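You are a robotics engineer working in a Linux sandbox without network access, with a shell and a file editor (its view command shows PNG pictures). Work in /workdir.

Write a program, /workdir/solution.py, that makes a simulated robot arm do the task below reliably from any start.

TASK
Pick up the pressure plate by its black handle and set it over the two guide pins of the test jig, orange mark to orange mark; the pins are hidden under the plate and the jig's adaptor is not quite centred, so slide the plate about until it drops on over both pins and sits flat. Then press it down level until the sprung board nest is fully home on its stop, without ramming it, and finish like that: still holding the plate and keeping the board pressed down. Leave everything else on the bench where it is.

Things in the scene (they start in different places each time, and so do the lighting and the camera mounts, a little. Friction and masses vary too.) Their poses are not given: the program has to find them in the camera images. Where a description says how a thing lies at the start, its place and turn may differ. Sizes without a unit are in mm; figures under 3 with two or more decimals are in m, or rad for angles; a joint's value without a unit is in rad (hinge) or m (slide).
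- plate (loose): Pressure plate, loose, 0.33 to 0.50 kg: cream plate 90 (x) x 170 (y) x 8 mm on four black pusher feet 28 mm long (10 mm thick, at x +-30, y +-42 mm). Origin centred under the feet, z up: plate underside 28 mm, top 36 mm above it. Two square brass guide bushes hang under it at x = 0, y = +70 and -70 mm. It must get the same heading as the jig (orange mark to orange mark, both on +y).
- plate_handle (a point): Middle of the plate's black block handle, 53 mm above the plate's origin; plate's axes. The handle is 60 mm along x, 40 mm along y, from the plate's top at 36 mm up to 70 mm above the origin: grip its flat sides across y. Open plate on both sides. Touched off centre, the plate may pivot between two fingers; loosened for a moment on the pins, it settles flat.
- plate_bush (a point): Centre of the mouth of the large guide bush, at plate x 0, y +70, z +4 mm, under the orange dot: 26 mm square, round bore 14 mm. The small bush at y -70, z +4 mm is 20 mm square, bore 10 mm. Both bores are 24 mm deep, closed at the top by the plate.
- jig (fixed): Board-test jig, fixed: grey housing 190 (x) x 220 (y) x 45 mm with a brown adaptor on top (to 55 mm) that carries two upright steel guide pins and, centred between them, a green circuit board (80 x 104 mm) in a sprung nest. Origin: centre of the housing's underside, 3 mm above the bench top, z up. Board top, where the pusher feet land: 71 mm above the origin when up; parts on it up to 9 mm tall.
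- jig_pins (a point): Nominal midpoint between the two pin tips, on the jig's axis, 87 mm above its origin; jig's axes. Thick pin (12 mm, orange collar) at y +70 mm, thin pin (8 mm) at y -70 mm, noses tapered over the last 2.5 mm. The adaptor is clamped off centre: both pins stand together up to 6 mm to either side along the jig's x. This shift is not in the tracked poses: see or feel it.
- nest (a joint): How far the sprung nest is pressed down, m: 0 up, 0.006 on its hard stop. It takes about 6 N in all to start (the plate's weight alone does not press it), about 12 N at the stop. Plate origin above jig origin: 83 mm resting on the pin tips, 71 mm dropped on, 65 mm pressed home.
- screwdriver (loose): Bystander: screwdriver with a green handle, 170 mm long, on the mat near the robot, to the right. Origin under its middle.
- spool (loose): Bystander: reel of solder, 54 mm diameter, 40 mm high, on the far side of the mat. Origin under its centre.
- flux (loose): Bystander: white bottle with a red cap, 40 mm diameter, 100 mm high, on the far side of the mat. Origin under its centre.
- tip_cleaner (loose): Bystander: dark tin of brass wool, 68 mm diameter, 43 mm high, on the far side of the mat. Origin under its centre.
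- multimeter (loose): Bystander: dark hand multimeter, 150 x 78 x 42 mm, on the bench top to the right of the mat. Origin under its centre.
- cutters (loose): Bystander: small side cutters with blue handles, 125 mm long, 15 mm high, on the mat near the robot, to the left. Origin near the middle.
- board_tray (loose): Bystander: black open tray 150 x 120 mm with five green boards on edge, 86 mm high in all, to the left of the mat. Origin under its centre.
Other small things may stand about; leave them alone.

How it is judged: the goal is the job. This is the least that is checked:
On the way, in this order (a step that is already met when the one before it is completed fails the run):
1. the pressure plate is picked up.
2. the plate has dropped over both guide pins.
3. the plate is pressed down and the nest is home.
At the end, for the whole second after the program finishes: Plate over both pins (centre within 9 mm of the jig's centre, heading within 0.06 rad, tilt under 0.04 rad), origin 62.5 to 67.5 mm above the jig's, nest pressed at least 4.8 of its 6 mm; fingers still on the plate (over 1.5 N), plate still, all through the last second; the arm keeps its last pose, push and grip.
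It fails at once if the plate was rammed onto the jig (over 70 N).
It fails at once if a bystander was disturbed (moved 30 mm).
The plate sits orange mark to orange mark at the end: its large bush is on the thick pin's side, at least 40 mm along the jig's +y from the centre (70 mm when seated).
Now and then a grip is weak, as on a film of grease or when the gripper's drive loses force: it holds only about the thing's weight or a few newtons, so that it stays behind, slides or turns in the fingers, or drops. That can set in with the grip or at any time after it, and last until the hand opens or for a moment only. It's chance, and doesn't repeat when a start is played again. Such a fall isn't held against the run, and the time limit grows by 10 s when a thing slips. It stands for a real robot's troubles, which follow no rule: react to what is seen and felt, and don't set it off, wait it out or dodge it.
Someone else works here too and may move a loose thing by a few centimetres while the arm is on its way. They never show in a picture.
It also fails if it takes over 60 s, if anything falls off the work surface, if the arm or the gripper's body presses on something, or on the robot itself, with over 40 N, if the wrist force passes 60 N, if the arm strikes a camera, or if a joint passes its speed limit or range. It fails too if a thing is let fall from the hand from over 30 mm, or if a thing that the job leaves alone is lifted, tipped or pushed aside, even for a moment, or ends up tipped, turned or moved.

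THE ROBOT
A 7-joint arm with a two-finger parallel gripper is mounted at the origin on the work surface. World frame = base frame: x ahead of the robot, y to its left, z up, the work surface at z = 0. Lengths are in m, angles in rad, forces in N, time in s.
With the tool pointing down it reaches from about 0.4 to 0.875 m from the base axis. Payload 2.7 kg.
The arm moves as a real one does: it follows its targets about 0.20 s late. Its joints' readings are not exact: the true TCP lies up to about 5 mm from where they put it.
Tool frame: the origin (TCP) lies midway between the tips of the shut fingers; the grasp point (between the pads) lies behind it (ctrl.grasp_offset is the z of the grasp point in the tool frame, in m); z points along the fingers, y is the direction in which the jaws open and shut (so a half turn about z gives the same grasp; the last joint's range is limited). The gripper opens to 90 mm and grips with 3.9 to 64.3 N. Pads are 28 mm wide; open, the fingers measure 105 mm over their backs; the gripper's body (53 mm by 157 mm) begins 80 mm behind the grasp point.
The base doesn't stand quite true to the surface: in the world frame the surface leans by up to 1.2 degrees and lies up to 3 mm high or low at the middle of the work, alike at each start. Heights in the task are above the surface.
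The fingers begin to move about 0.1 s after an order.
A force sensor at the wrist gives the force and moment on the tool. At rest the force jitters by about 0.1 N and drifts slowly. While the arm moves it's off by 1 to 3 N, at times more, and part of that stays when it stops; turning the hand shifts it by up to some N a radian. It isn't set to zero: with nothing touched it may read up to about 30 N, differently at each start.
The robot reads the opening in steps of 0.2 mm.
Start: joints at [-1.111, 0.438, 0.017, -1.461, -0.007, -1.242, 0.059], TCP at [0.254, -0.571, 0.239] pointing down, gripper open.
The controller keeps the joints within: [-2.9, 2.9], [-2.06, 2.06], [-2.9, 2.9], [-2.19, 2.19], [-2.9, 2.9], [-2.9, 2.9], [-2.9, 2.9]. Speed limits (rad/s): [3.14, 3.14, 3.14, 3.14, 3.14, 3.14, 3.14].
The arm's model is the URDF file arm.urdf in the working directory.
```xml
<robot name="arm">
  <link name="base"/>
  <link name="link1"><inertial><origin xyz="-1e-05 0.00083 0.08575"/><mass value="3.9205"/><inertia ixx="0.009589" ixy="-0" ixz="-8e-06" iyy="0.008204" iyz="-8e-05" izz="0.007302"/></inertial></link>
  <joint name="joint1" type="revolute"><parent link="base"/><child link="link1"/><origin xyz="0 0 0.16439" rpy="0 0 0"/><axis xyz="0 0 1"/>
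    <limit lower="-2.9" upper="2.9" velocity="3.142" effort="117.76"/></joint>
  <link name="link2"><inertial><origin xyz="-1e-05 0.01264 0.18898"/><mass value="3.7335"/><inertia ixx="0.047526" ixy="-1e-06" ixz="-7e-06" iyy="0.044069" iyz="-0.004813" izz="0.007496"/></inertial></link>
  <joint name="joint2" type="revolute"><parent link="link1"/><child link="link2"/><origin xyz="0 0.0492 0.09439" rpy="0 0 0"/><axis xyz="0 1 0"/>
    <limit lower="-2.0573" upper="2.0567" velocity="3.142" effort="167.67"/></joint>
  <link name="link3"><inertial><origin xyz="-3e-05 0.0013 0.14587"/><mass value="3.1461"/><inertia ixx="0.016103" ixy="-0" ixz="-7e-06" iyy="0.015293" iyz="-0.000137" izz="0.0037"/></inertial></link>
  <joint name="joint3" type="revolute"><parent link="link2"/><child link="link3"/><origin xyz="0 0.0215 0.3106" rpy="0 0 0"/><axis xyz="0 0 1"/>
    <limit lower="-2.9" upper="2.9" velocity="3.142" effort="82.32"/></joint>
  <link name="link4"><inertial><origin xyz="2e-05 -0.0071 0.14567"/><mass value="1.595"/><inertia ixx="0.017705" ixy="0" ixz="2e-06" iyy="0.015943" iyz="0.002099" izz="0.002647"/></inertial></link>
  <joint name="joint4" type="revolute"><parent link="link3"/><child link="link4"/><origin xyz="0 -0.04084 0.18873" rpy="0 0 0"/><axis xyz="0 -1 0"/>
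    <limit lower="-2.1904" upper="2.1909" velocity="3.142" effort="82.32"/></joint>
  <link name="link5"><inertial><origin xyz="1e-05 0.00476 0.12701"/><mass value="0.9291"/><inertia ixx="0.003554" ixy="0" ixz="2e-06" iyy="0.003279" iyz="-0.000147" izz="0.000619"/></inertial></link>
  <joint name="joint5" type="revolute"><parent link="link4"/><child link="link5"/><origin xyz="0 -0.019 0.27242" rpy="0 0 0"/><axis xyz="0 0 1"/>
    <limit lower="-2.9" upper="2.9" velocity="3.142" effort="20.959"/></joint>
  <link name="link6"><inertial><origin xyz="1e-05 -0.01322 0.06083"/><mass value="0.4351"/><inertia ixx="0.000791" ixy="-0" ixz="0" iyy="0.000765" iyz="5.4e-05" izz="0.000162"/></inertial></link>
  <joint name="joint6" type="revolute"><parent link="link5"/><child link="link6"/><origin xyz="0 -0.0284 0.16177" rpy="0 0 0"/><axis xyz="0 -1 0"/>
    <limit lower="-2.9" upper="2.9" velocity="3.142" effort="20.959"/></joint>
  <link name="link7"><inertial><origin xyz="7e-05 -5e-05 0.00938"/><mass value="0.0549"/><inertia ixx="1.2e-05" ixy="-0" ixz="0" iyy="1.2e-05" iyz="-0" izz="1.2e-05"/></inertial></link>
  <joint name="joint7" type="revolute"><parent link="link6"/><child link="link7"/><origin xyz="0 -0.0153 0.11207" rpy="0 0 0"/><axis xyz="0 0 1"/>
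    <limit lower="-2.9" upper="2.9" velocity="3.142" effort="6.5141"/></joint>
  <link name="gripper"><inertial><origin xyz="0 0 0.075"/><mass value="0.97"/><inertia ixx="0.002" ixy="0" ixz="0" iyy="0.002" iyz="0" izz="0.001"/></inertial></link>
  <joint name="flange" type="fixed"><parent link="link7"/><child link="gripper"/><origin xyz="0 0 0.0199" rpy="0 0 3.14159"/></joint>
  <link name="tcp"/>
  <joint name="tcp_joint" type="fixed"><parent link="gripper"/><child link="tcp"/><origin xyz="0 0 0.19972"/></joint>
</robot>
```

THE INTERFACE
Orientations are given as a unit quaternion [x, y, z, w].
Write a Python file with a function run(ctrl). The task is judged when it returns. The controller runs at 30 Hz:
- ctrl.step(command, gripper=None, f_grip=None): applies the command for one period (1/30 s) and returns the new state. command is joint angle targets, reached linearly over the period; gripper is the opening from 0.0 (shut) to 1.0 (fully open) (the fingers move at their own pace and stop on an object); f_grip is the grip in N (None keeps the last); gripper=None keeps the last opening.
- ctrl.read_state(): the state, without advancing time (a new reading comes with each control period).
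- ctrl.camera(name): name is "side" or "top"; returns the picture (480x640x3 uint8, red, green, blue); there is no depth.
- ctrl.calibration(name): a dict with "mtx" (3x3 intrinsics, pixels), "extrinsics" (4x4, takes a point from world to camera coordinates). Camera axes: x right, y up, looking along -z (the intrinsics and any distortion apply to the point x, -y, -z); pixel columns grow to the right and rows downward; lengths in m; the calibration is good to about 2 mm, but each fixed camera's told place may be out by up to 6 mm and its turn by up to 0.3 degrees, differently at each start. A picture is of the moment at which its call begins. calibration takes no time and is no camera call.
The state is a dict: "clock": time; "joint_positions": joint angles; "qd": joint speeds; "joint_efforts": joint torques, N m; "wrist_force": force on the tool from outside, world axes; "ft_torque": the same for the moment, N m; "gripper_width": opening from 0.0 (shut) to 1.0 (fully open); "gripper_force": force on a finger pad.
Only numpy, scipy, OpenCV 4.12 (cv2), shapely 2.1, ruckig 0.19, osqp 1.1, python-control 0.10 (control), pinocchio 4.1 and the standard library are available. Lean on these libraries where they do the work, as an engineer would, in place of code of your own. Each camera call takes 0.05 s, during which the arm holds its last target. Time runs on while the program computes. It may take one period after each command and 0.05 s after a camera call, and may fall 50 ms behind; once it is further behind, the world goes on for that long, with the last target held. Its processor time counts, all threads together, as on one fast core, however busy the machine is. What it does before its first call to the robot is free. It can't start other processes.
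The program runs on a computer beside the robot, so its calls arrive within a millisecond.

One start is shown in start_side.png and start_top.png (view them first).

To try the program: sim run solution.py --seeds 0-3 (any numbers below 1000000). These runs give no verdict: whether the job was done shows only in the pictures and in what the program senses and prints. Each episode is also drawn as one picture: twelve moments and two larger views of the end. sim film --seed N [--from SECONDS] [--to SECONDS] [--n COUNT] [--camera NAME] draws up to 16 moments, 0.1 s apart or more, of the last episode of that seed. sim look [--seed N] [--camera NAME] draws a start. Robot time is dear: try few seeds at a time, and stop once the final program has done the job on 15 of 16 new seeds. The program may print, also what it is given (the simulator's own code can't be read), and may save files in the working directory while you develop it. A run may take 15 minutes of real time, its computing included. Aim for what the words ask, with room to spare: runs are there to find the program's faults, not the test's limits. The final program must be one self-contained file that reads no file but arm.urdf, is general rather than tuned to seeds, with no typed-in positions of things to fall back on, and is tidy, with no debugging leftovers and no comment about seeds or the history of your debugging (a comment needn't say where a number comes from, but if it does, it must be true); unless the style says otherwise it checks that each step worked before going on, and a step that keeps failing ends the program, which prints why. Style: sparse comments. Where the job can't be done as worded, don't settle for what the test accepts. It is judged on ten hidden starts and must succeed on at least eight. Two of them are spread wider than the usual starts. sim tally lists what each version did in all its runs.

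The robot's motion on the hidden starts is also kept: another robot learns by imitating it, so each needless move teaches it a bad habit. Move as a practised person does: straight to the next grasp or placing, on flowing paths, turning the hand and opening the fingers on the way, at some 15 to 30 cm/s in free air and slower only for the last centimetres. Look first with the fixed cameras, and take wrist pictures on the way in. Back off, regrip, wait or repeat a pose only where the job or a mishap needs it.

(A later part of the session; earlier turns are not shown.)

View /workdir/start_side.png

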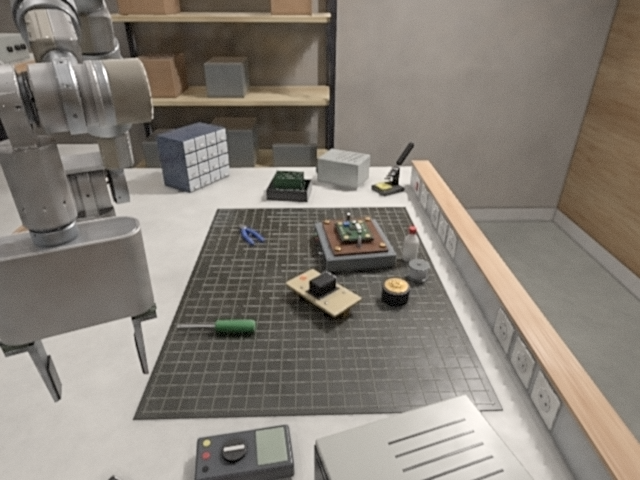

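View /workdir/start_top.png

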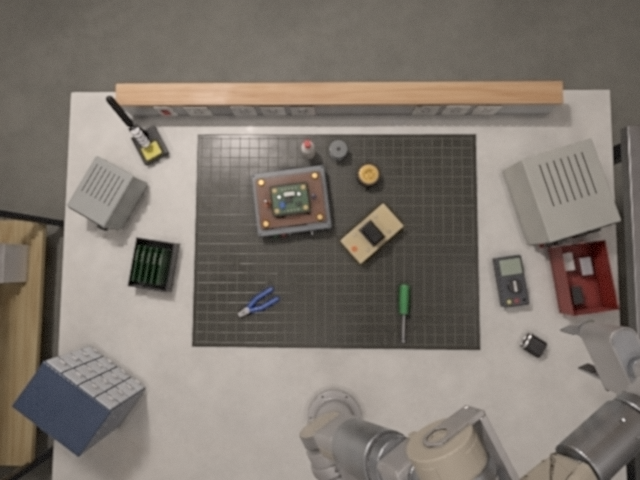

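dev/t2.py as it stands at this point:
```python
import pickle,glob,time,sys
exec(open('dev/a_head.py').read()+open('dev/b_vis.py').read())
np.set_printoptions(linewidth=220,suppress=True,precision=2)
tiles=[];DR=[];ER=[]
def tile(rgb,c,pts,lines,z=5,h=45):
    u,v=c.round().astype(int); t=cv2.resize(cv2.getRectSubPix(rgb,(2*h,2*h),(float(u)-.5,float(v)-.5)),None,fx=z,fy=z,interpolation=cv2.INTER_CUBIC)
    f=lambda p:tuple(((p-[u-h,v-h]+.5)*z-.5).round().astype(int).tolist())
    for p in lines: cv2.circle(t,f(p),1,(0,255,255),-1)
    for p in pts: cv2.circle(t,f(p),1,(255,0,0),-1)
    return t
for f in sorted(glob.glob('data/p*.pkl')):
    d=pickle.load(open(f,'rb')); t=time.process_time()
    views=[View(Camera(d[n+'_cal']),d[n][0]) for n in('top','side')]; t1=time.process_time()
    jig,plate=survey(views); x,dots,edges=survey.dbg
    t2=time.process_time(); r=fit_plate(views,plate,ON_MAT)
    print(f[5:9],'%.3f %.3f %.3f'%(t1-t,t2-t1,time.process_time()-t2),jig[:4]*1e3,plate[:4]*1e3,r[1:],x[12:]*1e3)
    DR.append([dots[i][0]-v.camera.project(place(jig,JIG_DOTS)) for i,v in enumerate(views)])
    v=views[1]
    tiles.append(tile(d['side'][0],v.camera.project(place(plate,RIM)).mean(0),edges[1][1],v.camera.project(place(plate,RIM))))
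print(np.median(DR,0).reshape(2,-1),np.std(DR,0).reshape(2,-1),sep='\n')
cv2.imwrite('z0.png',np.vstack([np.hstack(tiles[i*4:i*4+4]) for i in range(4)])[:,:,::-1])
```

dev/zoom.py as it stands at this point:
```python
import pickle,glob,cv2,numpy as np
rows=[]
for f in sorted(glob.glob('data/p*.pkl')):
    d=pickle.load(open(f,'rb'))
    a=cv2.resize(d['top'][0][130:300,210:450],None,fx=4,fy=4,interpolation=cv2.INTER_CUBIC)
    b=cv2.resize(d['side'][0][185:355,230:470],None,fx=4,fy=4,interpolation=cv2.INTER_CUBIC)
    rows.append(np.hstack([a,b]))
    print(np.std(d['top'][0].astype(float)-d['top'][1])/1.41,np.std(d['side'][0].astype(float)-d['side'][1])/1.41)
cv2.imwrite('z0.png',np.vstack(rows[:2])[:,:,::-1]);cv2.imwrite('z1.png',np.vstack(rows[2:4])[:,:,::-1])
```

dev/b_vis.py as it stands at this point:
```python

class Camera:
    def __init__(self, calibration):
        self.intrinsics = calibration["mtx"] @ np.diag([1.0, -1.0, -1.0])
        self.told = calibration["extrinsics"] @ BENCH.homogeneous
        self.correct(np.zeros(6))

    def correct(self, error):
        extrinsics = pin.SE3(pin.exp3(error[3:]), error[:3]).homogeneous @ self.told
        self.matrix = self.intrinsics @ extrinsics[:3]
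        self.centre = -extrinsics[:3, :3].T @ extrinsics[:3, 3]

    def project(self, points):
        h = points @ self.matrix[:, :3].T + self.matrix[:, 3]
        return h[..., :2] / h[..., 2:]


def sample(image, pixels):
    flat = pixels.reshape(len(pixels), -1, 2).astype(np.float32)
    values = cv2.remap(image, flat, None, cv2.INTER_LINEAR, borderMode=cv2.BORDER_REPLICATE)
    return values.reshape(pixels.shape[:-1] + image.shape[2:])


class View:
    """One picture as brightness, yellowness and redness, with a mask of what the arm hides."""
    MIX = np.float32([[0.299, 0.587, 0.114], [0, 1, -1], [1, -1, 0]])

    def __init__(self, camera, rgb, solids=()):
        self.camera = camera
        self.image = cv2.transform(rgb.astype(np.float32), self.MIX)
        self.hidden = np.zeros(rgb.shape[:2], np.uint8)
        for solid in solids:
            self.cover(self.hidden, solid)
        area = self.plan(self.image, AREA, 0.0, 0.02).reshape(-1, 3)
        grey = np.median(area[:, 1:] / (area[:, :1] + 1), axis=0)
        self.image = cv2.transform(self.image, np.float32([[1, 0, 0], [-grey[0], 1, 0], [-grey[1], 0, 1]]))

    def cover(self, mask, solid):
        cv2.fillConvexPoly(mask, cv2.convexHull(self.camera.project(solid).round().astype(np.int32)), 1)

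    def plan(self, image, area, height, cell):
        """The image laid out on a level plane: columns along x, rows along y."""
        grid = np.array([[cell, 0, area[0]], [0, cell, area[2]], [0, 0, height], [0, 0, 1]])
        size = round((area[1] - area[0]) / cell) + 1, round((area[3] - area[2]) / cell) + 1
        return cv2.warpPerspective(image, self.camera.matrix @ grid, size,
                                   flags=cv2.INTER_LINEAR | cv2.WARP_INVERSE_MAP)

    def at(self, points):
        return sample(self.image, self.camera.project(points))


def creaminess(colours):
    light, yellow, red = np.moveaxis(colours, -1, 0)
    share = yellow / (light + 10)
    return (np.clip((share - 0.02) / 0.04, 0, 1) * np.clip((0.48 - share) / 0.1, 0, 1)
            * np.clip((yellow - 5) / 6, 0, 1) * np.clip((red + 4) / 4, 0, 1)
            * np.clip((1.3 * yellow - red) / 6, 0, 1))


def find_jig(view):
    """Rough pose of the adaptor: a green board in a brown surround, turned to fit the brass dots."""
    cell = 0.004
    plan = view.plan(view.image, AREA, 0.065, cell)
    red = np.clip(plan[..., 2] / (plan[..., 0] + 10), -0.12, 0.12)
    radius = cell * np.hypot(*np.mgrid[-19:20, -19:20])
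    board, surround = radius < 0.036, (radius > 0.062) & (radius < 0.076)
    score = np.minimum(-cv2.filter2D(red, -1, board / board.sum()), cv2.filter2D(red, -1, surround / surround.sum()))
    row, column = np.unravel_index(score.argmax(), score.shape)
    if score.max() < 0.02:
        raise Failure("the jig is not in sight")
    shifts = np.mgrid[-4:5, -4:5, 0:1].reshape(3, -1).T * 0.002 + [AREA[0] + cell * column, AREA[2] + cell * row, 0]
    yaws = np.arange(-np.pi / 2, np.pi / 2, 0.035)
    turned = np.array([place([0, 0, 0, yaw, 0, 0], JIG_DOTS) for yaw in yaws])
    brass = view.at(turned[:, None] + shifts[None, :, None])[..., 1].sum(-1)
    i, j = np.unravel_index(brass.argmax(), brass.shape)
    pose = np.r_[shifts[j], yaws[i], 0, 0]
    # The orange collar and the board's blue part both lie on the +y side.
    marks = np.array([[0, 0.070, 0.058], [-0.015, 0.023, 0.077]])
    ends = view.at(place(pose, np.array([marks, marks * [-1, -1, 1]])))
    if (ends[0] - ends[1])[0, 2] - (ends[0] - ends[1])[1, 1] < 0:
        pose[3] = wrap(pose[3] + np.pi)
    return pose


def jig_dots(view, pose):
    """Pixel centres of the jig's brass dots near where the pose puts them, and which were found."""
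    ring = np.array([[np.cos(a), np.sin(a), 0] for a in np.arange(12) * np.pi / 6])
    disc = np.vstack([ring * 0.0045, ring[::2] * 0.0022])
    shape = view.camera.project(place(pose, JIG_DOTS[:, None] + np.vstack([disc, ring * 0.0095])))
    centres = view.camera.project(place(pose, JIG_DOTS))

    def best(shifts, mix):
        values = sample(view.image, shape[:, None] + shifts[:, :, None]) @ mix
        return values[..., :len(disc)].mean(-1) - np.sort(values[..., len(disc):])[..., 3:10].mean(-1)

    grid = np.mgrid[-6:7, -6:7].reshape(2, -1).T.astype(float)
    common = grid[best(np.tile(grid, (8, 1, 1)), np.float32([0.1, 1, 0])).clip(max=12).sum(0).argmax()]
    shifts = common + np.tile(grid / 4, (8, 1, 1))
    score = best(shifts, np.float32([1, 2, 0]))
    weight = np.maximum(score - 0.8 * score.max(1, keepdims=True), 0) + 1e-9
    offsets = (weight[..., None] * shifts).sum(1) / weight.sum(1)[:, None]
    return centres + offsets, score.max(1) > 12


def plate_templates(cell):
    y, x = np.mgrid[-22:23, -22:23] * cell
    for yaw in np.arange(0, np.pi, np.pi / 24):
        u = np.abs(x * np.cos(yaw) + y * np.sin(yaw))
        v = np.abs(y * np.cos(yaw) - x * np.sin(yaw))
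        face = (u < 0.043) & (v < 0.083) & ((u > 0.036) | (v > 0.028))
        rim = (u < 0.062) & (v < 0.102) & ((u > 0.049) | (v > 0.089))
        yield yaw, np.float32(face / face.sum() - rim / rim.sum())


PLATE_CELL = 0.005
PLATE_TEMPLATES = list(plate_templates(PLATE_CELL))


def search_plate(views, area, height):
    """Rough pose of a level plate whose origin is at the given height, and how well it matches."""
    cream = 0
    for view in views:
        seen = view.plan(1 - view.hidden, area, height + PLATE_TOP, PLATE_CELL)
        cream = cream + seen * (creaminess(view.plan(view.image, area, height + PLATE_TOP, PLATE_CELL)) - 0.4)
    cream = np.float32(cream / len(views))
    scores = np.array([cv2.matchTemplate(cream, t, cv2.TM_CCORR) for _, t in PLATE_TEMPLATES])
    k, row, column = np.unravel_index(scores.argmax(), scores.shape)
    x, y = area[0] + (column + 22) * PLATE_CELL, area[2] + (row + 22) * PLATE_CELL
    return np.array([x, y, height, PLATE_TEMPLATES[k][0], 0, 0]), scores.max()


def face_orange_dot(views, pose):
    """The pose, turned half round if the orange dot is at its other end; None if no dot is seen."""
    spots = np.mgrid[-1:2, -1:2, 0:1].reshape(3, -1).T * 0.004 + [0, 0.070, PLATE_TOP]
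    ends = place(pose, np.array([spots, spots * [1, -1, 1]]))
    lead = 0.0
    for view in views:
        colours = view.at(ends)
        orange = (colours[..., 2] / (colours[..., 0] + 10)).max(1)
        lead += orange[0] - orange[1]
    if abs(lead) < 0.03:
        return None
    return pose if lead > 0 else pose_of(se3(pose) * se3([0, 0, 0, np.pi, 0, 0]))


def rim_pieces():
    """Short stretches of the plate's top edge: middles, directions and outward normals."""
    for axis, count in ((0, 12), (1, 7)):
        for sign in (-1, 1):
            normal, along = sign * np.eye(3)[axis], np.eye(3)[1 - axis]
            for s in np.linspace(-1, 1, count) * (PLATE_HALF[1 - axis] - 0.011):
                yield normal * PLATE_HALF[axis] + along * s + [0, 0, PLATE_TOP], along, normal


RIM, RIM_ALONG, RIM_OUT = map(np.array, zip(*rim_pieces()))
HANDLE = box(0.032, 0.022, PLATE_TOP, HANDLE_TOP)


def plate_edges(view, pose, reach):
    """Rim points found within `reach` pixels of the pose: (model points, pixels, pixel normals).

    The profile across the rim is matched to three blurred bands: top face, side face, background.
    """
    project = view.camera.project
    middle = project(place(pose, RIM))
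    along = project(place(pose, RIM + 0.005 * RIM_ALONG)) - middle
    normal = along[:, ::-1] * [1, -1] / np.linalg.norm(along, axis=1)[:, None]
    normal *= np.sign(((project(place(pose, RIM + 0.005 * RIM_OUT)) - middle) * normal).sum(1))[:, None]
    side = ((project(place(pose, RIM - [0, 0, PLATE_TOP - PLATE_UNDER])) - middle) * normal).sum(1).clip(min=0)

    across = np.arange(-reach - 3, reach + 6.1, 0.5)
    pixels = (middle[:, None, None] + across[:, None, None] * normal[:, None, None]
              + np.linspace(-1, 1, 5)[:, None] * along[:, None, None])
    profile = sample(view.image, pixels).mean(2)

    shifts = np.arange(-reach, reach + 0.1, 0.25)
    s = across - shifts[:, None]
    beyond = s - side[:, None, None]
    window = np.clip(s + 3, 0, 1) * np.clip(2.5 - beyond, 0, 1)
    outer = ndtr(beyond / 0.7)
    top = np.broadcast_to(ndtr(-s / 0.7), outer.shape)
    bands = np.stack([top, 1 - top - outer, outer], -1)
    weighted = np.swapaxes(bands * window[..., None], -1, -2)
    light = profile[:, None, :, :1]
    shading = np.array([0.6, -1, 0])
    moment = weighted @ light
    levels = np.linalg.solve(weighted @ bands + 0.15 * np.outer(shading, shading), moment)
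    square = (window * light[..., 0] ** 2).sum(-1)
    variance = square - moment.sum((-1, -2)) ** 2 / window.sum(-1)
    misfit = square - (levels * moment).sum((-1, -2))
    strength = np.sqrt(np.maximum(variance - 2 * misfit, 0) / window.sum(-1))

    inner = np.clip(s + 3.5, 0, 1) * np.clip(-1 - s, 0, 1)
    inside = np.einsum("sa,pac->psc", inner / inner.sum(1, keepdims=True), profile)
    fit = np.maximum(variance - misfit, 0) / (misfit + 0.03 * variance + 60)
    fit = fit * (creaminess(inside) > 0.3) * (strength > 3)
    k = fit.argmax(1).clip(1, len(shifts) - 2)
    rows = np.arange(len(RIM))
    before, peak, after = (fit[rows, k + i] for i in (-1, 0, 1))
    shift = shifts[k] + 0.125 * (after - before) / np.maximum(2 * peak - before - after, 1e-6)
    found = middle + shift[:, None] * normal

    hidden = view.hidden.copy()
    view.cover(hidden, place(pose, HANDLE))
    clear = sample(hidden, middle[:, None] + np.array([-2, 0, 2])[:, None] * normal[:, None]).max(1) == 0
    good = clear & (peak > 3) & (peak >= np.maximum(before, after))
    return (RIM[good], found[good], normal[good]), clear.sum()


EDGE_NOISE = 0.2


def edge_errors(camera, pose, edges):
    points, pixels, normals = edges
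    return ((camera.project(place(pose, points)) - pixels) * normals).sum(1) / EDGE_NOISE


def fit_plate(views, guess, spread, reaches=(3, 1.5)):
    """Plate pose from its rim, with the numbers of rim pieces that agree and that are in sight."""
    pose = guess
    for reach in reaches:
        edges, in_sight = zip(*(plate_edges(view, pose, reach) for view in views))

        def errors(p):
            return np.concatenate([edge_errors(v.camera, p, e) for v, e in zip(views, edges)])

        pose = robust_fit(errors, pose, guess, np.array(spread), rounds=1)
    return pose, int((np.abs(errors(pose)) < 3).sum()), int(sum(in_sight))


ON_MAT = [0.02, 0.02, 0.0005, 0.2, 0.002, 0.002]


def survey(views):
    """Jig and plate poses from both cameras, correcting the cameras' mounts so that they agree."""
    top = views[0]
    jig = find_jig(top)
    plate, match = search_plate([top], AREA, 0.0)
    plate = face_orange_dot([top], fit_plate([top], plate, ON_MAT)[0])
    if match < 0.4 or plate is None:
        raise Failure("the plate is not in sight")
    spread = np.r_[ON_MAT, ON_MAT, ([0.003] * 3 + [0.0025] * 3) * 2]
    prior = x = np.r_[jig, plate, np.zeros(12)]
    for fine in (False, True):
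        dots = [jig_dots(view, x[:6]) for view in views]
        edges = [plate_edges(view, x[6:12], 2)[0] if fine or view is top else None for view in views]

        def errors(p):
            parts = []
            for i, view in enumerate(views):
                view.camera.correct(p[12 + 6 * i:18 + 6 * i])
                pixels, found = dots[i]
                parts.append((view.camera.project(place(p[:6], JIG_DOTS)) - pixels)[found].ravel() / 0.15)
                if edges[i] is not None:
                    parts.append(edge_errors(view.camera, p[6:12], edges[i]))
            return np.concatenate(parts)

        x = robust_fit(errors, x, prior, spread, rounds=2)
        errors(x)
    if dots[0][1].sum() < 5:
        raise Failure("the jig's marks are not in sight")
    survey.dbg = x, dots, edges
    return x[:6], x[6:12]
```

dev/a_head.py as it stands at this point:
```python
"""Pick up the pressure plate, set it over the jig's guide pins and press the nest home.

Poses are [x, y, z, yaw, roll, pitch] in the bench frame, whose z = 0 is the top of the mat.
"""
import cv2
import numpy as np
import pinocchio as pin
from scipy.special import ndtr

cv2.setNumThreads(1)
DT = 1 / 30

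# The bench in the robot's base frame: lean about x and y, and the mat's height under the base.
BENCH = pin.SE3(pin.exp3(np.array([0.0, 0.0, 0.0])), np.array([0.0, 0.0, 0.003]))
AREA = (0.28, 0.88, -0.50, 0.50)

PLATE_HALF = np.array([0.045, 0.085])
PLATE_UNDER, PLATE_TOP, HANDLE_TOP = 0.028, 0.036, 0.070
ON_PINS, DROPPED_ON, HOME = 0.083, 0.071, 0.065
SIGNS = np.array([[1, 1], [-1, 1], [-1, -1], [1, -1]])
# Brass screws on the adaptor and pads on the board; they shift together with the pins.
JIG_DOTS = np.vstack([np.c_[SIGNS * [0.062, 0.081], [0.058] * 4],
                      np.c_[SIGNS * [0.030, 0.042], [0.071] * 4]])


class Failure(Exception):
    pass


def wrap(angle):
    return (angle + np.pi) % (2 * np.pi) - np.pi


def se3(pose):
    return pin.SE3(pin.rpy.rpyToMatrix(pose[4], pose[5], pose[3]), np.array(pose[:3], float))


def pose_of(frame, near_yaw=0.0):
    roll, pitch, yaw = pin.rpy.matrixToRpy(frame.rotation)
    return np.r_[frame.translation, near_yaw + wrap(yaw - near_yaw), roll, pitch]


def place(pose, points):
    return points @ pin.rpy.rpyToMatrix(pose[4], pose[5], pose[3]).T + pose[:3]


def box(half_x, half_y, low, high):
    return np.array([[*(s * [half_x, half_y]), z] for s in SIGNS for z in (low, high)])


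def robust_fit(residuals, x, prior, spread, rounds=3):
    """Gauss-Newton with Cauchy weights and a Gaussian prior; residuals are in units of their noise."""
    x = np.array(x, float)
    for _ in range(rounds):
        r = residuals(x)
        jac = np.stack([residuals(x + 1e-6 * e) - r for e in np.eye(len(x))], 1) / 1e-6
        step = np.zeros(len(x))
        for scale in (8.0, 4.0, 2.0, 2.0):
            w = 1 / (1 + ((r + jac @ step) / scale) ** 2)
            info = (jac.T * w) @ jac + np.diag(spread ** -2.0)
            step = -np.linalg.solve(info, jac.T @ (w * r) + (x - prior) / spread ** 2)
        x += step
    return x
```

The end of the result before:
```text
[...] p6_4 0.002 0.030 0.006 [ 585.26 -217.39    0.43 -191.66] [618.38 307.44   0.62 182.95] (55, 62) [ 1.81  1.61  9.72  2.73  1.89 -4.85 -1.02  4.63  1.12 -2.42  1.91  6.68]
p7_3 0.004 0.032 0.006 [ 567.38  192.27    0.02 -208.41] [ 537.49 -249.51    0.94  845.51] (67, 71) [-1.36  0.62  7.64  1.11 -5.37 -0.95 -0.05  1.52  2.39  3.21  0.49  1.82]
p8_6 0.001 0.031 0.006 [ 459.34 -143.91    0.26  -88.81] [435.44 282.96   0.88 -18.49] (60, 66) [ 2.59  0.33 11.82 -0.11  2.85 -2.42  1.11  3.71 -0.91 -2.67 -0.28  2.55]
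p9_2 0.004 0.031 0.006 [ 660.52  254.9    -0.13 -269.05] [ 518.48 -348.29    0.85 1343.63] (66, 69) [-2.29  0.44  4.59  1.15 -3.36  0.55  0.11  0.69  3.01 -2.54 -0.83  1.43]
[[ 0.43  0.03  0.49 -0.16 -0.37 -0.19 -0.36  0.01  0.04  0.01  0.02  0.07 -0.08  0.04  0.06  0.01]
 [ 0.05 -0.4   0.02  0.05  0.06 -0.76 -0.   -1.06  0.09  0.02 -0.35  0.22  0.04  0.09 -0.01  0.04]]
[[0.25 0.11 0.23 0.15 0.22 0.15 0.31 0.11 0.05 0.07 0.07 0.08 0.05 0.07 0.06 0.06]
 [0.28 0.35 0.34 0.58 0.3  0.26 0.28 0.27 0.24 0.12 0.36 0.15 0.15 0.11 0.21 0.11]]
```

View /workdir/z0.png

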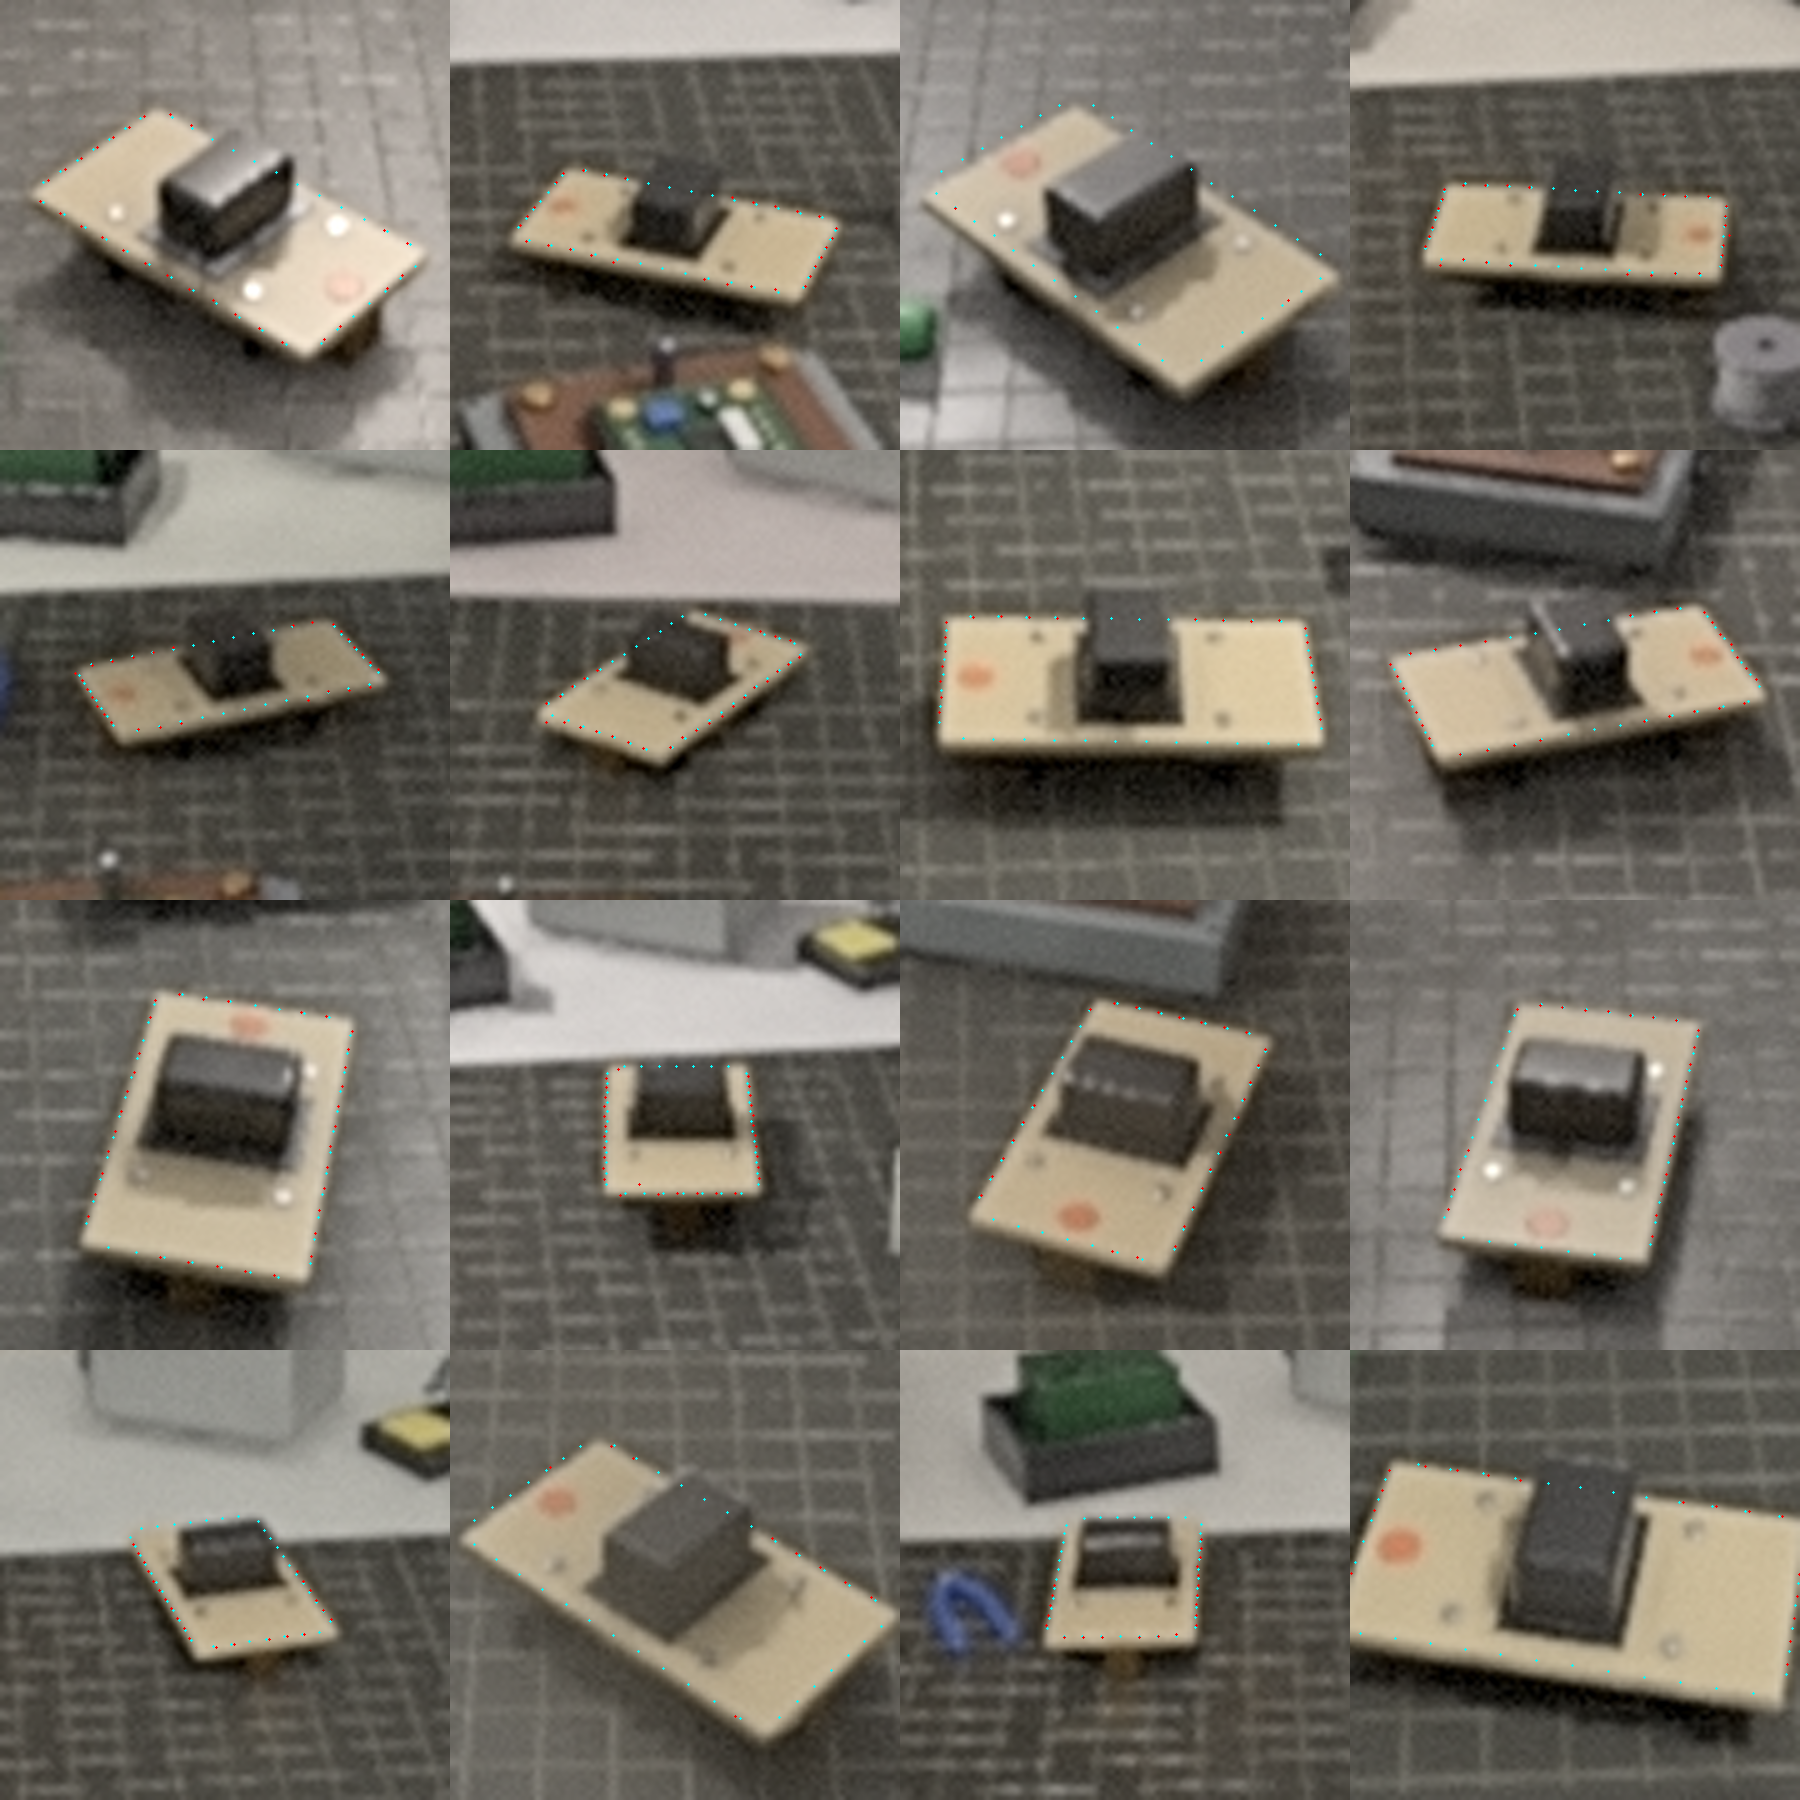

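```bash
cd /workdir; cat > dev/t3.py <<'E'
import pickle,glob,time,sys
exec(open('dev/a_head.py').read()+open('dev/b_vis.py').read())
np.set_printoptions(linewidth=220,suppress=True,precision=2)
S=[]
for f in sorted(glob.glob('data/p*.pkl')):
    d=pickle.load(open(f,'rb'))
    views=[View(Camera(d[n+'_cal']),d[n][0]) for n in('top','side')]
    jig,plate=survey(views); x,dots,edges=survey.dbg
    plate=fit_plate(views,plate,[.02,.02,.005,.2,.02,.02])[0]
    S.append((views,x,[jig_dots(v,jig) for v in views],[plate_edges(v,plate,2)[0] for v in views]))
def res(g,p,s):
    views,x,dots,edges=s; B=se3([0,0,g[2],0,g[0],g[1]]); B.translation=B.translation-B.rotation@[.55,0,0]+[.55,0,0]
    J=pose_of(B*se3([p[0],p[1],0,p[2],0,0]));Pl=pose_of(B*se3([p[3],p[4],0,p[5],0,0]))
    D=JIG_DOTS.copy();D[:4,:2]+=SIGNS*g[3:5];D[:4,2]+=g[5];D[4:,:2]+=SIGNS*g[8:10]
    out=[]
    for i,v in enumerate(views):
        v.camera.correct(p[6+6*i:12+6*i])
        out.append((v.camera.project(place(J,D))-dots[i][0])[dots[i][1]].ravel()/(.12,.25)[i])
        out.append(edge_errors(v.camera,Pl,edges[i])+g[6+i]/.2)
    r=np.concatenate(out); r=np.sign(r)*np.sqrt(4*np.log1p(r*r/4))
    return np.r_[r,p[6:]/np.array(([.003]*3+[.0025]*3)*2)]
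from scipy.optimize import least_squares
n=len(S);G=10
x0=np.r_[np.zeros(G),np.concatenate([np.r_[s[1][[0,1,3,6,7,9]],s[1][12:]] for s in S])]
F=lambda x:np.concatenate([res(x[:G],x[G+18*i:G+18*i+18],s) for i,s in enumerate(S)])
def Jf(x):
    rows=[]
    for i,s in enumerate(S):
        idx=np.r_[0:G,G+18*i:G+18*i+18];z=x[idx];r=res(z[:G],z[G:],s);J=np.zeros((len(r),len(x)))
        for k,j in enumerate(idx):
            y=z.copy();y[k]+=1e-6;J[:,j]=(res(y[:G],y[G:],s)-r)/1e-6
        rows.append(J)
    return np.vstack(rows)
o=least_squares(F,x0,Jf,x_scale='jac',max_nfev=30)
print('rx ry z sx sy sz btop bside px py');print(o.x[:G]*1e3,np.sqrt(np.diag(np.linalg.inv(o.jac.T@o.jac)))[:G]*1e3,o.fun.std(),sep='\n')
c=o.x[G:].reshape(n,18)[:,6:]*1e3;print(c.mean(0),c.std(0))
E
OMP_NUM_THREADS=1 python dev/t3.py
```

```text
rx ry z sx sy sz btop bside px py
[ -5.35 -13.58   0.77  -0.11  -0.91   2.16 339.19 228.5    0.23   0.21]
[ 0.7   0.95  0.96  0.07  0.08  0.13 18.22 18.54  0.05  0.06]
0.7674302240034787
[ 0.13  0.26  0.73  0.06 -0.07 -0.44 -0.22 -0.61 -0.37 -0.48  0.48  0.35] [1.71 1.02 2.5  1.01 1.53 1.77 1.04 2.11 2.2  2.89 1.84 1.79]
```

```bash
cd /workdir; sed -i 's/\[0.062, 0.081\], \[0.058\]/[0.062, 0.080], [0.060]/; s/np.array(\[0.0, 0.0, 0.0\])), np.array(\[0.0, 0.0, 0.003\])/np.array([-0.005, -0.0136, 0.0])), np.array([0.0, 0.0, -0.004])/' dev/a_head.py
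python - <<'E'
s=open('dev/b_vis.py').read()
s=s.replace("    light = profile[:, None, :, :1]\n","    light = profile[:, None, :, :1]\n    light = light ** GAMMA / light.mean(2, keepdims=True).clip(min=1) ** (GAMMA - 1) / GAMMA\n").replace("def plate_edges","GAMMA = 2.2\n\n\ndef plate_edges").replace("[0.6, -1, 0]","[0.6 ** GAMMA, -1, 0]")
open('dev/b_vis.py','w').write(s)
E
for g in 1.0 1.6 2.2; do sed -i "s/^GAMMA = .*/GAMMA = $g/" dev/b_vis.py; OMP_NUM_THREADS=1 python dev/t3.py; done
```

```text
rx ry z sx sy sz btop bside px py
[ -0.36  -0.27   0.21  -0.11  -0.     0.37 341.5  229.8    0.23   0.21]
[ 0.7   0.95  0.96  0.07  0.08  0.13 18.25 18.58  0.05  0.06]
0.7755308398578135
[ 0.18  0.26  0.74  0.05 -0.08 -0.43 -0.23 -0.6  -0.41 -0.48  0.47  0.36] [1.76 1.01 2.48 1.01 1.57 1.76 1.04 2.03 2.2  2.9  1.84 1.82]
rx ry z sx sy sz btop bside px py
[ -0.99  -0.83  -1.58  -0.02   0.13   0.6  197.29 235.03   0.28   0.27]
[ 0.7   0.95  0.96  0.07  0.08  0.13 18.19 18.75  0.05  0.06]
0.793209014669638
[ 1.08  0.28  0.89  0.06 -0.49 -0.39 -0.28 -0.26 -1.28 -0.53  0.42  0.33] [2.07 0.99 2.42 1.06 1.52 1.57 1.03 2.74 2.28 3.76 1.6  1.75]
rx ry z sx sy sz btop bside px py
[ -0.89  -0.85  -2.84   0.05   0.22   0.65  75.14 200.15   0.31   0.32]
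[ 0.7   0.95  0.96  0.07  0.08  0.14 18.29 18.6   0.05  0.06]
0.7931590733734067
[ 1.62  0.3   0.89  0.02 -0.85 -0.5  -0.32  0.   -1.74 -0.38  0.53  0.42] [1.84 0.99 2.22 1.06 1.5  1.46 1.01 2.84 2.15 3.78 1.56 1.6 ]
```

```bash
cd /workdir; sed -i "s/^GAMMA = .*/GAMMA = 1.0/" dev/b_vis.py; sed -i 's/^from scipy.special import ndtr/from ruckig import InputParameter, Ruckig, Synchronization, Trajectory\nfrom scipy.special import ndtr/' dev/a_head.py
cat > dev/c_arm.py <<'E'

class Glide:
    """Jerk-limited motion of a few coordinates, whose goal may change on the way."""

    def __init__(self, position, acceleration, jerk):
        self.planner, self.input = Ruckig(len(position)), InputParameter(len(position))
        self.input.synchronization = Synchronization.Phase
        self.input.max_acceleration, self.input.max_jerk = acceleration, jerk
        self.path = Trajectory(len(position))
        self.put(position)

    def put(self, position):
        self.position = self.goal = np.array(position, float)
        self.velocity = self.acceleration = np.zeros(len(position))
        self.elapsed = self.duration = 0.0

    def aim(self, goal, speeds):
        self.goal = np.array(goal, float)
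        request = self.input
        request.current_position, request.target_position = self.position, self.goal
        request.current_velocity, request.current_acceleration = self.velocity, self.acceleration
        request.max_velocity = speeds
        self.planner.calculate(request, self.path)
        self.elapsed, self.duration = 0.0, self.path.duration

    def advance(self, dt):
        if self.left > 0:
            self.elapsed = min(self.elapsed + dt, self.duration)
            self.position, self.velocity, self.acceleration = map(np.array, self.path.at_time(self.elapsed))

    @property
    def left(self):
        return self.duration - self.elapsed


class Arm:
    """Moves the hand frame: origin at the TCP, z up out of the fingers, y along the jaws."""
    FLIP = pin.SE3(np.diag([1.0, -1.0, -1.0]), np.zeros(3))
    LIMITS = np.array([2.88, 2.04, 2.88, 2.18, 2.88, 2.88, 2.88])
    FLAT = [0, 1, 3, 4, 5]

    def __init__(self, ctrl, model):
        self.ctrl, self.model, self.data = ctrl, model, model.createData()
        self.tcp = model.getFrameId("tcp")
        self.state = ctrl.read_state()
        self.q = np.array(self.state["joint_positions"])
        start = pose_of(self.frame(self.q))
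        self.across = Glide(start[self.FLAT], [0.6, 0.6, 3.0, 1.5, 1.5], [3.0, 3.0, 15.0, 10.0, 10.0])
        self.upward = Glide(start[2:3], [0.7], [4.0])
        self.opening, self.grip = 1.0, None

    def frame(self, q):
        pin.framesForwardKinematics(self.model, self.data, q)
        return BENCH.actInv(self.data.oMf[self.tcp]) * self.FLIP

    @property
    def hand(self):
        return self.frame(np.array(self.state["joint_positions"]))

    @property
    def command(self):
        return np.insert(self.across.position, 2, self.upward.position[0])

    @property
    def clock(self):
        return self.state["clock"]

    @property
    def width(self):
        return self.state["gripper_width"] * 0.090

    @staticmethod
    def twist(pose):
        """About the angle that the last joint needs for a hand pose."""
        return np.arctan2(pose[1], pose[0]) - pose[3]

    def solve(self, pose, q):
        """Joints for a hand pose; the elbow swings out only when the last joint runs short."""
        target = BENCH * se3(pose) * self.FLIP
        twist = self.twist(pose)
        q = q.copy()
        q[2] = SWING * np.sign(twist) * 0.12 * np.logaddexp(0, (abs(twist) - 2.65) / 0.12)
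        free = [0, 1, 3, 4, 5, 6]
        for _ in range(3):
            jac = pin.computeFrameJacobian(self.model, self.data, q, self.tcp, pin.LOCAL)[:, free]
            error = pin.log6(pin.updateFramePlacement(self.model, self.data, self.tcp).actInv(target)).vector
            q[free] += np.linalg.solve(jac.T @ jac + 1e-5 * np.eye(6), jac.T @ error)
            q = np.clip(q, -self.LIMITS, self.LIMITS)
        return q

    def go_across(self, pose, speed=0.28):
        goal = np.asarray(pose)[self.FLAT]
        way = np.abs(goal - self.across.position)[:2] + 1e-9
        speed *= way.max() / np.linalg.norm(way)
        self.across.aim(goal, [speed, speed, 1.5, 0.5, 0.5])

    def go_to_height(self, z, speed=0.20):
        if abs(z - self.upward.goal[0]) > 1e-6 or speed != self.upward.input.max_velocity[0]:
            self.upward.aim([z], [speed])

    def step(self, dt=DT):
        self.across.advance(dt)
        self.upward.advance(dt)
        self.q = self.q + np.clip(self.solve(self.command, self.q) - self.q, -2.6 * dt, 2.6 * dt)
        self.state = self.ctrl.step(self.q, gripper=self.opening, f_grip=self.grip)

    def solids(self):
        """Convex shapes that enclose the arm and the hand."""
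        hand = pose_of(self.hand)
        joints = [BENCH.actInv(self.data.oMi[i]).translation for i in range(2, 8)] + [place(hand, np.array([0, 0, 0.15]))]
        ball = np.vstack([np.eye(3), -np.eye(3), box(0.58, 0.58, -0.58, 0.58)])
        links = [np.vstack([a + radius * ball, b + radius * ball])
                 for a, b, radius in zip(joints, joints[1:], (0.09, 0.08, 0.07, 0.065, 0.055, 0.045))]
        fingers = [box(0.016, 0.007, 0, 0.095) + [0, sign * (self.width / 2 + 0.005), 0] for sign in (-1, 1)]
        return links + [place(hand, shape) for shape in fingers + [box(0.030, 0.082, 0.085, 0.175)]]

SWING=1.0
E
cat > dev/t4.py <<'E'
exec(open('dev/a_head.py').read()+open('dev/c_arm.py').read())
np.set_printoptions(linewidth=220,suppress=True,precision=3)
class C:
    def read_state(s): return {'joint_positions':np.array([-1.111, 0.438, 0.017, -1.461, -0.007, -1.242, 0.059])}
a=Arm(C(),pin.buildModelFromUrdf('arm.urdf'));print(a.command,a.solve(a.command,a.q))
for SWING in (0,1,-1,2,-2):
  for r,z in((.42,.04),(.6,.04),(.8,.04),(.6,.16)):
    q=a.q
    for s in np.linspace(0,1,100):
        p=a.command*(1-s)+s*np.array([r,0,z,-3.14,0,0]);q=a.solve(p,q)
    print(SWING,r,z,q,np.abs(pose_of(a.frame(q),p[3])-p).max())
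E
python dev/t4.py
```

```text
[ 0.258 -0.572  0.237 -1.152 -0.01   0.009] [-1.111  0.438  0.    -1.461 -0.007 -1.242  0.059]
0 0.42 0.04 [ 2.88  -2.04   0.    -2.18  -2.058  2.88   2.88 ] 1.0615768164747745
0 0.6 0.04 [ 2.88  -1.906  0.    -2.111 -2.88   1.571  1.865] 1.5083609750120184
0 0.8 0.04 [ 1.344 -0.032  0.     2.18   2.88   2.88   2.88 ] 3.0630477968971856
0 0.6 0.16 [-2.88   0.56   0.     1.113  2.88   2.88   2.88 ] 0.8567313005727546
1 0.42 0.04 [ 1.413  0.979  0.492 -1.184 -2.88  -0.235  1.317] 1.2477396130355716
1 0.6 0.04 [-2.121 -2.04   0.492 -2.18  -2.88  -2.88  -2.88 ] 0.6219724470110233
1 0.8 0.04 [-2.768 -2.04   0.492  1.071 -2.88  -2.094 -2.88 ] 2.8724254664126008
1 0.6 0.16 [ 2.88   1.741  0.492 -2.18   2.88  -2.88   2.88 ] 2.8289856763230223
-1 0.42 0.04 [ 2.108 -0.514 -0.492  1.496  2.631  2.88   1.235] 2.2002935727834956
-1 0.6 0.04 [ 2.88  -2.04  -0.492 -2.18   2.88   2.88   2.88 ] 0.36821484056134374
-1 0.8 0.04 [ 2.137  2.04  -0.492 -0.2   -2.88   0.558  2.88 ] 1.2611234936541966
-1 0.6 0.16 [-2.88  -2.04  -0.492  2.18  -2.88   2.88  -2.88 ] 2.489380856620116
2 0.42 0.04 [ 1.493 -0.013  0.984  1.852  0.652  1.49   0.191] 0.8775849381661414
2 0.6 0.04 [ 2.88  -2.04   0.984 -2.18  -2.88  -2.256 -2.88 ] 1.4862018783249238
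2 0.8 0.04 [-2.88   2.04   0.984  2.18  -2.88  -2.88  -2.88 ] 1.0972814835834321
2 0.6 0.16 [ 2.88   2.04   0.984  2.18  -2.88   2.88  -2.88 ] 1.0472966224155666
-2 0.42 0.04 [ 2.88   2.04  -0.984  2.18  -2.88   2.88  -2.88 ] 0.9219048774255385
-2 0.6 0.04 [-2.88   2.04  -0.984  2.18   2.88   2.88   2.88 ] 1.044599239402297
-2 0.8 0.04 [-2.633  0.608 -0.984  2.18   0.866  2.88   1.735] 2.4641565139080375
-2 0.6 0.16 [ 0.805  1.57  -0.984  2.18   2.88   2.88   0.726] 1.2263279113334984
```

```bash
cd /workdir; sed -i 's/^for SWING in .*/a.LIMITS=a.LIMITS.copy();a.LIMITS[6]=9\nfor SWING in (0,1,-1,2,-2):/' dev/t4.py; python dev/t4.py
```

```text
[ 0.258 -0.572  0.237 -1.152 -0.01   0.009] [-1.111  0.438  0.    -1.461 -0.007 -1.242  0.059]
0 0.42 0.04 [ 2.88  -0.684  0.    -2.18  -2.88  -2.88   0.084] 2.3171603508731438
0 0.6 0.04 [ 2.88  2.04  0.    2.18 -2.88  2.88 -9.  ] 1.1005715128592863
0 0.8 0.04 [-2.88  -1.674  0.    -2.18  -2.88  -2.88  -9.   ] 0.7209746145218219
0 0.6 0.16 [-0.53   0.755  0.    -0.675 -2.88   0.416  0.256] 1.5546138168125805
1 0.42 0.04 [ 0.264  0.642  0.492  1.88  -2.88   1.649 -8.649] 2.859733780706279
1 0.6 0.04 [-2.88   2.04   0.492  2.18   2.88  -2.88   9.   ] 0.9298523130272724
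1 0.8 0.04 [ 2.88   2.04   0.492  2.18  -2.88   2.88  -8.831] 1.2781801988183297
1 0.6 0.16 [0.816 2.04  0.492 2.18  2.88  2.88  9.   ] 2.5477220204982935
-1 0.42 0.04 [ 2.88   2.04  -0.492  2.18   2.88   2.88  -9.   ] 0.9504490504091097
-1 0.6 0.04 [-2.88  -2.04  -0.492 -2.18  -2.88  -2.88  -8.657] 0.4451815463899864
-1 0.8 0.04 [ 0.915  2.04  -0.492  1.372 -2.88   2.808  4.397] 3.075923877522522
-1 0.6 0.16 [ 2.88   2.04  -0.492  2.18  -2.88   2.88   6.69 ] 3.1144119116748357
2 0.42 0.04 [-1.161 -2.04   0.984  2.18  -2.88  -0.238  9.   ] 2.950576537180236
2 0.6 0.04 [-2.88  -0.375  0.984  2.18   2.88   2.813  9.   ] 2.8036964867188314
2 0.8 0.04 [-2.88  -2.04   0.984  2.18  -2.88   2.88  -9.   ] 1.8741395990907663
2 0.6 0.16 [-2.88   1.41   0.984 -2.18  -2.88  -2.88   9.   ] 2.624014475718772
-2 0.42 0.04 [ 2.76  -2.04  -0.984  2.18  -2.88   2.88  -3.28 ] 1.7212192534707569
-2 0.6 0.04 [-2.88  -2.04  -0.984  2.18   2.88  -1.913  9.   ] 2.6616255573727714
-2 0.8 0.04 [-2.88   0.156 -0.984  0.333  2.553  2.88  -5.606] 1.0882134432367971
-2 0.6 0.16 [-2.88  -2.04  -0.984 -2.15   2.88   2.88   9.   ] 0.758663920201712
```

```bash
cd /workdir; python - <<'E'
s=open('dev/c_arm.py').read()
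s=s.replace("        target = BENCH * se3(pose) * self.FLIP\n","        target = se3(pose) * self.FLIP\n").replace("pin.updateFramePlacement(self.model, self.data, self.tcp).actInv(target)","(self.frame(q) * self.FLIP).actInv(target)")
open('dev/c_arm.py','w').write(s)
E
python dev/t4.py
```

```text
[ 0.258 -0.572  0.237 -1.152 -0.01   0.009] [-1.099  0.441  0.    -1.458  0.001 -1.242  0.053]
0 0.42 0.04 [ 0.084  0.338  0.    -2.18  -0.011 -0.593  3.233] 0.01668835934938606
0 0.6 0.04 [ 0.058  0.59   0.    -1.737 -0.008 -0.801  3.204] 2.8018698472465076e-12
0 0.8 0.04 [ 0.044  0.926  0.    -1.073 -0.006 -1.129  3.186] 2.0072610240617905e-11
0 0.6 0.16 [ 0.06   0.444  0.    -1.643 -0.007 -1.042  3.203] 2.835731649497575e-12
1 0.42 0.04 [-0.335  0.289  0.492 -2.18  -0.254 -0.597  3.489] 0.1085936781392761
1 0.6 0.04 [-0.307  0.555  0.492 -1.842 -0.357 -0.819  3.507] 2.9367133724811367e-12
1 0.8 0.04 [-0.213  0.89   0.492 -1.187 -0.421 -1.149  3.429] 1.0038192499450815e-11
1 0.6 0.16 [-0.31   0.4    0.492 -1.735 -0.222 -1.048  3.398] 2.6142699116604717e-12
-1 0.42 0.04 [ 0.485  0.468 -0.492 -2.097  0.354 -0.642  2.894] 1.676944000328362e-11
-1 0.6 0.04 [ 0.385  0.729 -0.492 -1.632  0.416 -0.873  2.872] 1.297895124707793e-11
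-1 0.8 0.04 [ 0.245  1.053 -0.492 -0.968  0.451 -1.199  2.957] 4.667111141998248e-11
-1 0.6 0.16 [ 0.392  0.57  -0.492 -1.55   0.288 -1.081  2.973] 1.3884893235172058e-11
2 0.42 0.04 [-0.735  0.306  0.984 -2.18  -0.45  -0.636  3.735] 0.1770404926354561
2 0.6 0.04 [-0.658  0.635  0.984 -1.929 -0.673 -0.932  3.799] 5.989519991089765e-11
2 0.8 0.04 [-0.468  0.972  0.984 -1.283 -0.81  -1.279  3.657] 1.1371958930084247e-10
2 0.6 0.16 [-0.669  0.44   0.984 -1.814 -0.419 -1.098  3.604] 5.2372828296398666e-11
-2 0.42 0.04 [ 0.79   0.752 -0.984 -2.012  0.857 -0.844  2.453] 7.917825561865044e-10
-2 0.6 0.04 [ 0.61   0.994 -0.984 -1.552  0.904 -1.086  2.543] 1.0176270937023446e-10
-2 0.8 0.04 [ 0.359  1.241 -0.984 -0.895  0.936 -1.349  2.773] 6.856071266270192e-11
-2 0.6 0.16 [ 0.621  0.808 -0.984 -1.474  0.694 -1.219  2.688] 8.78183081809425e-11
```

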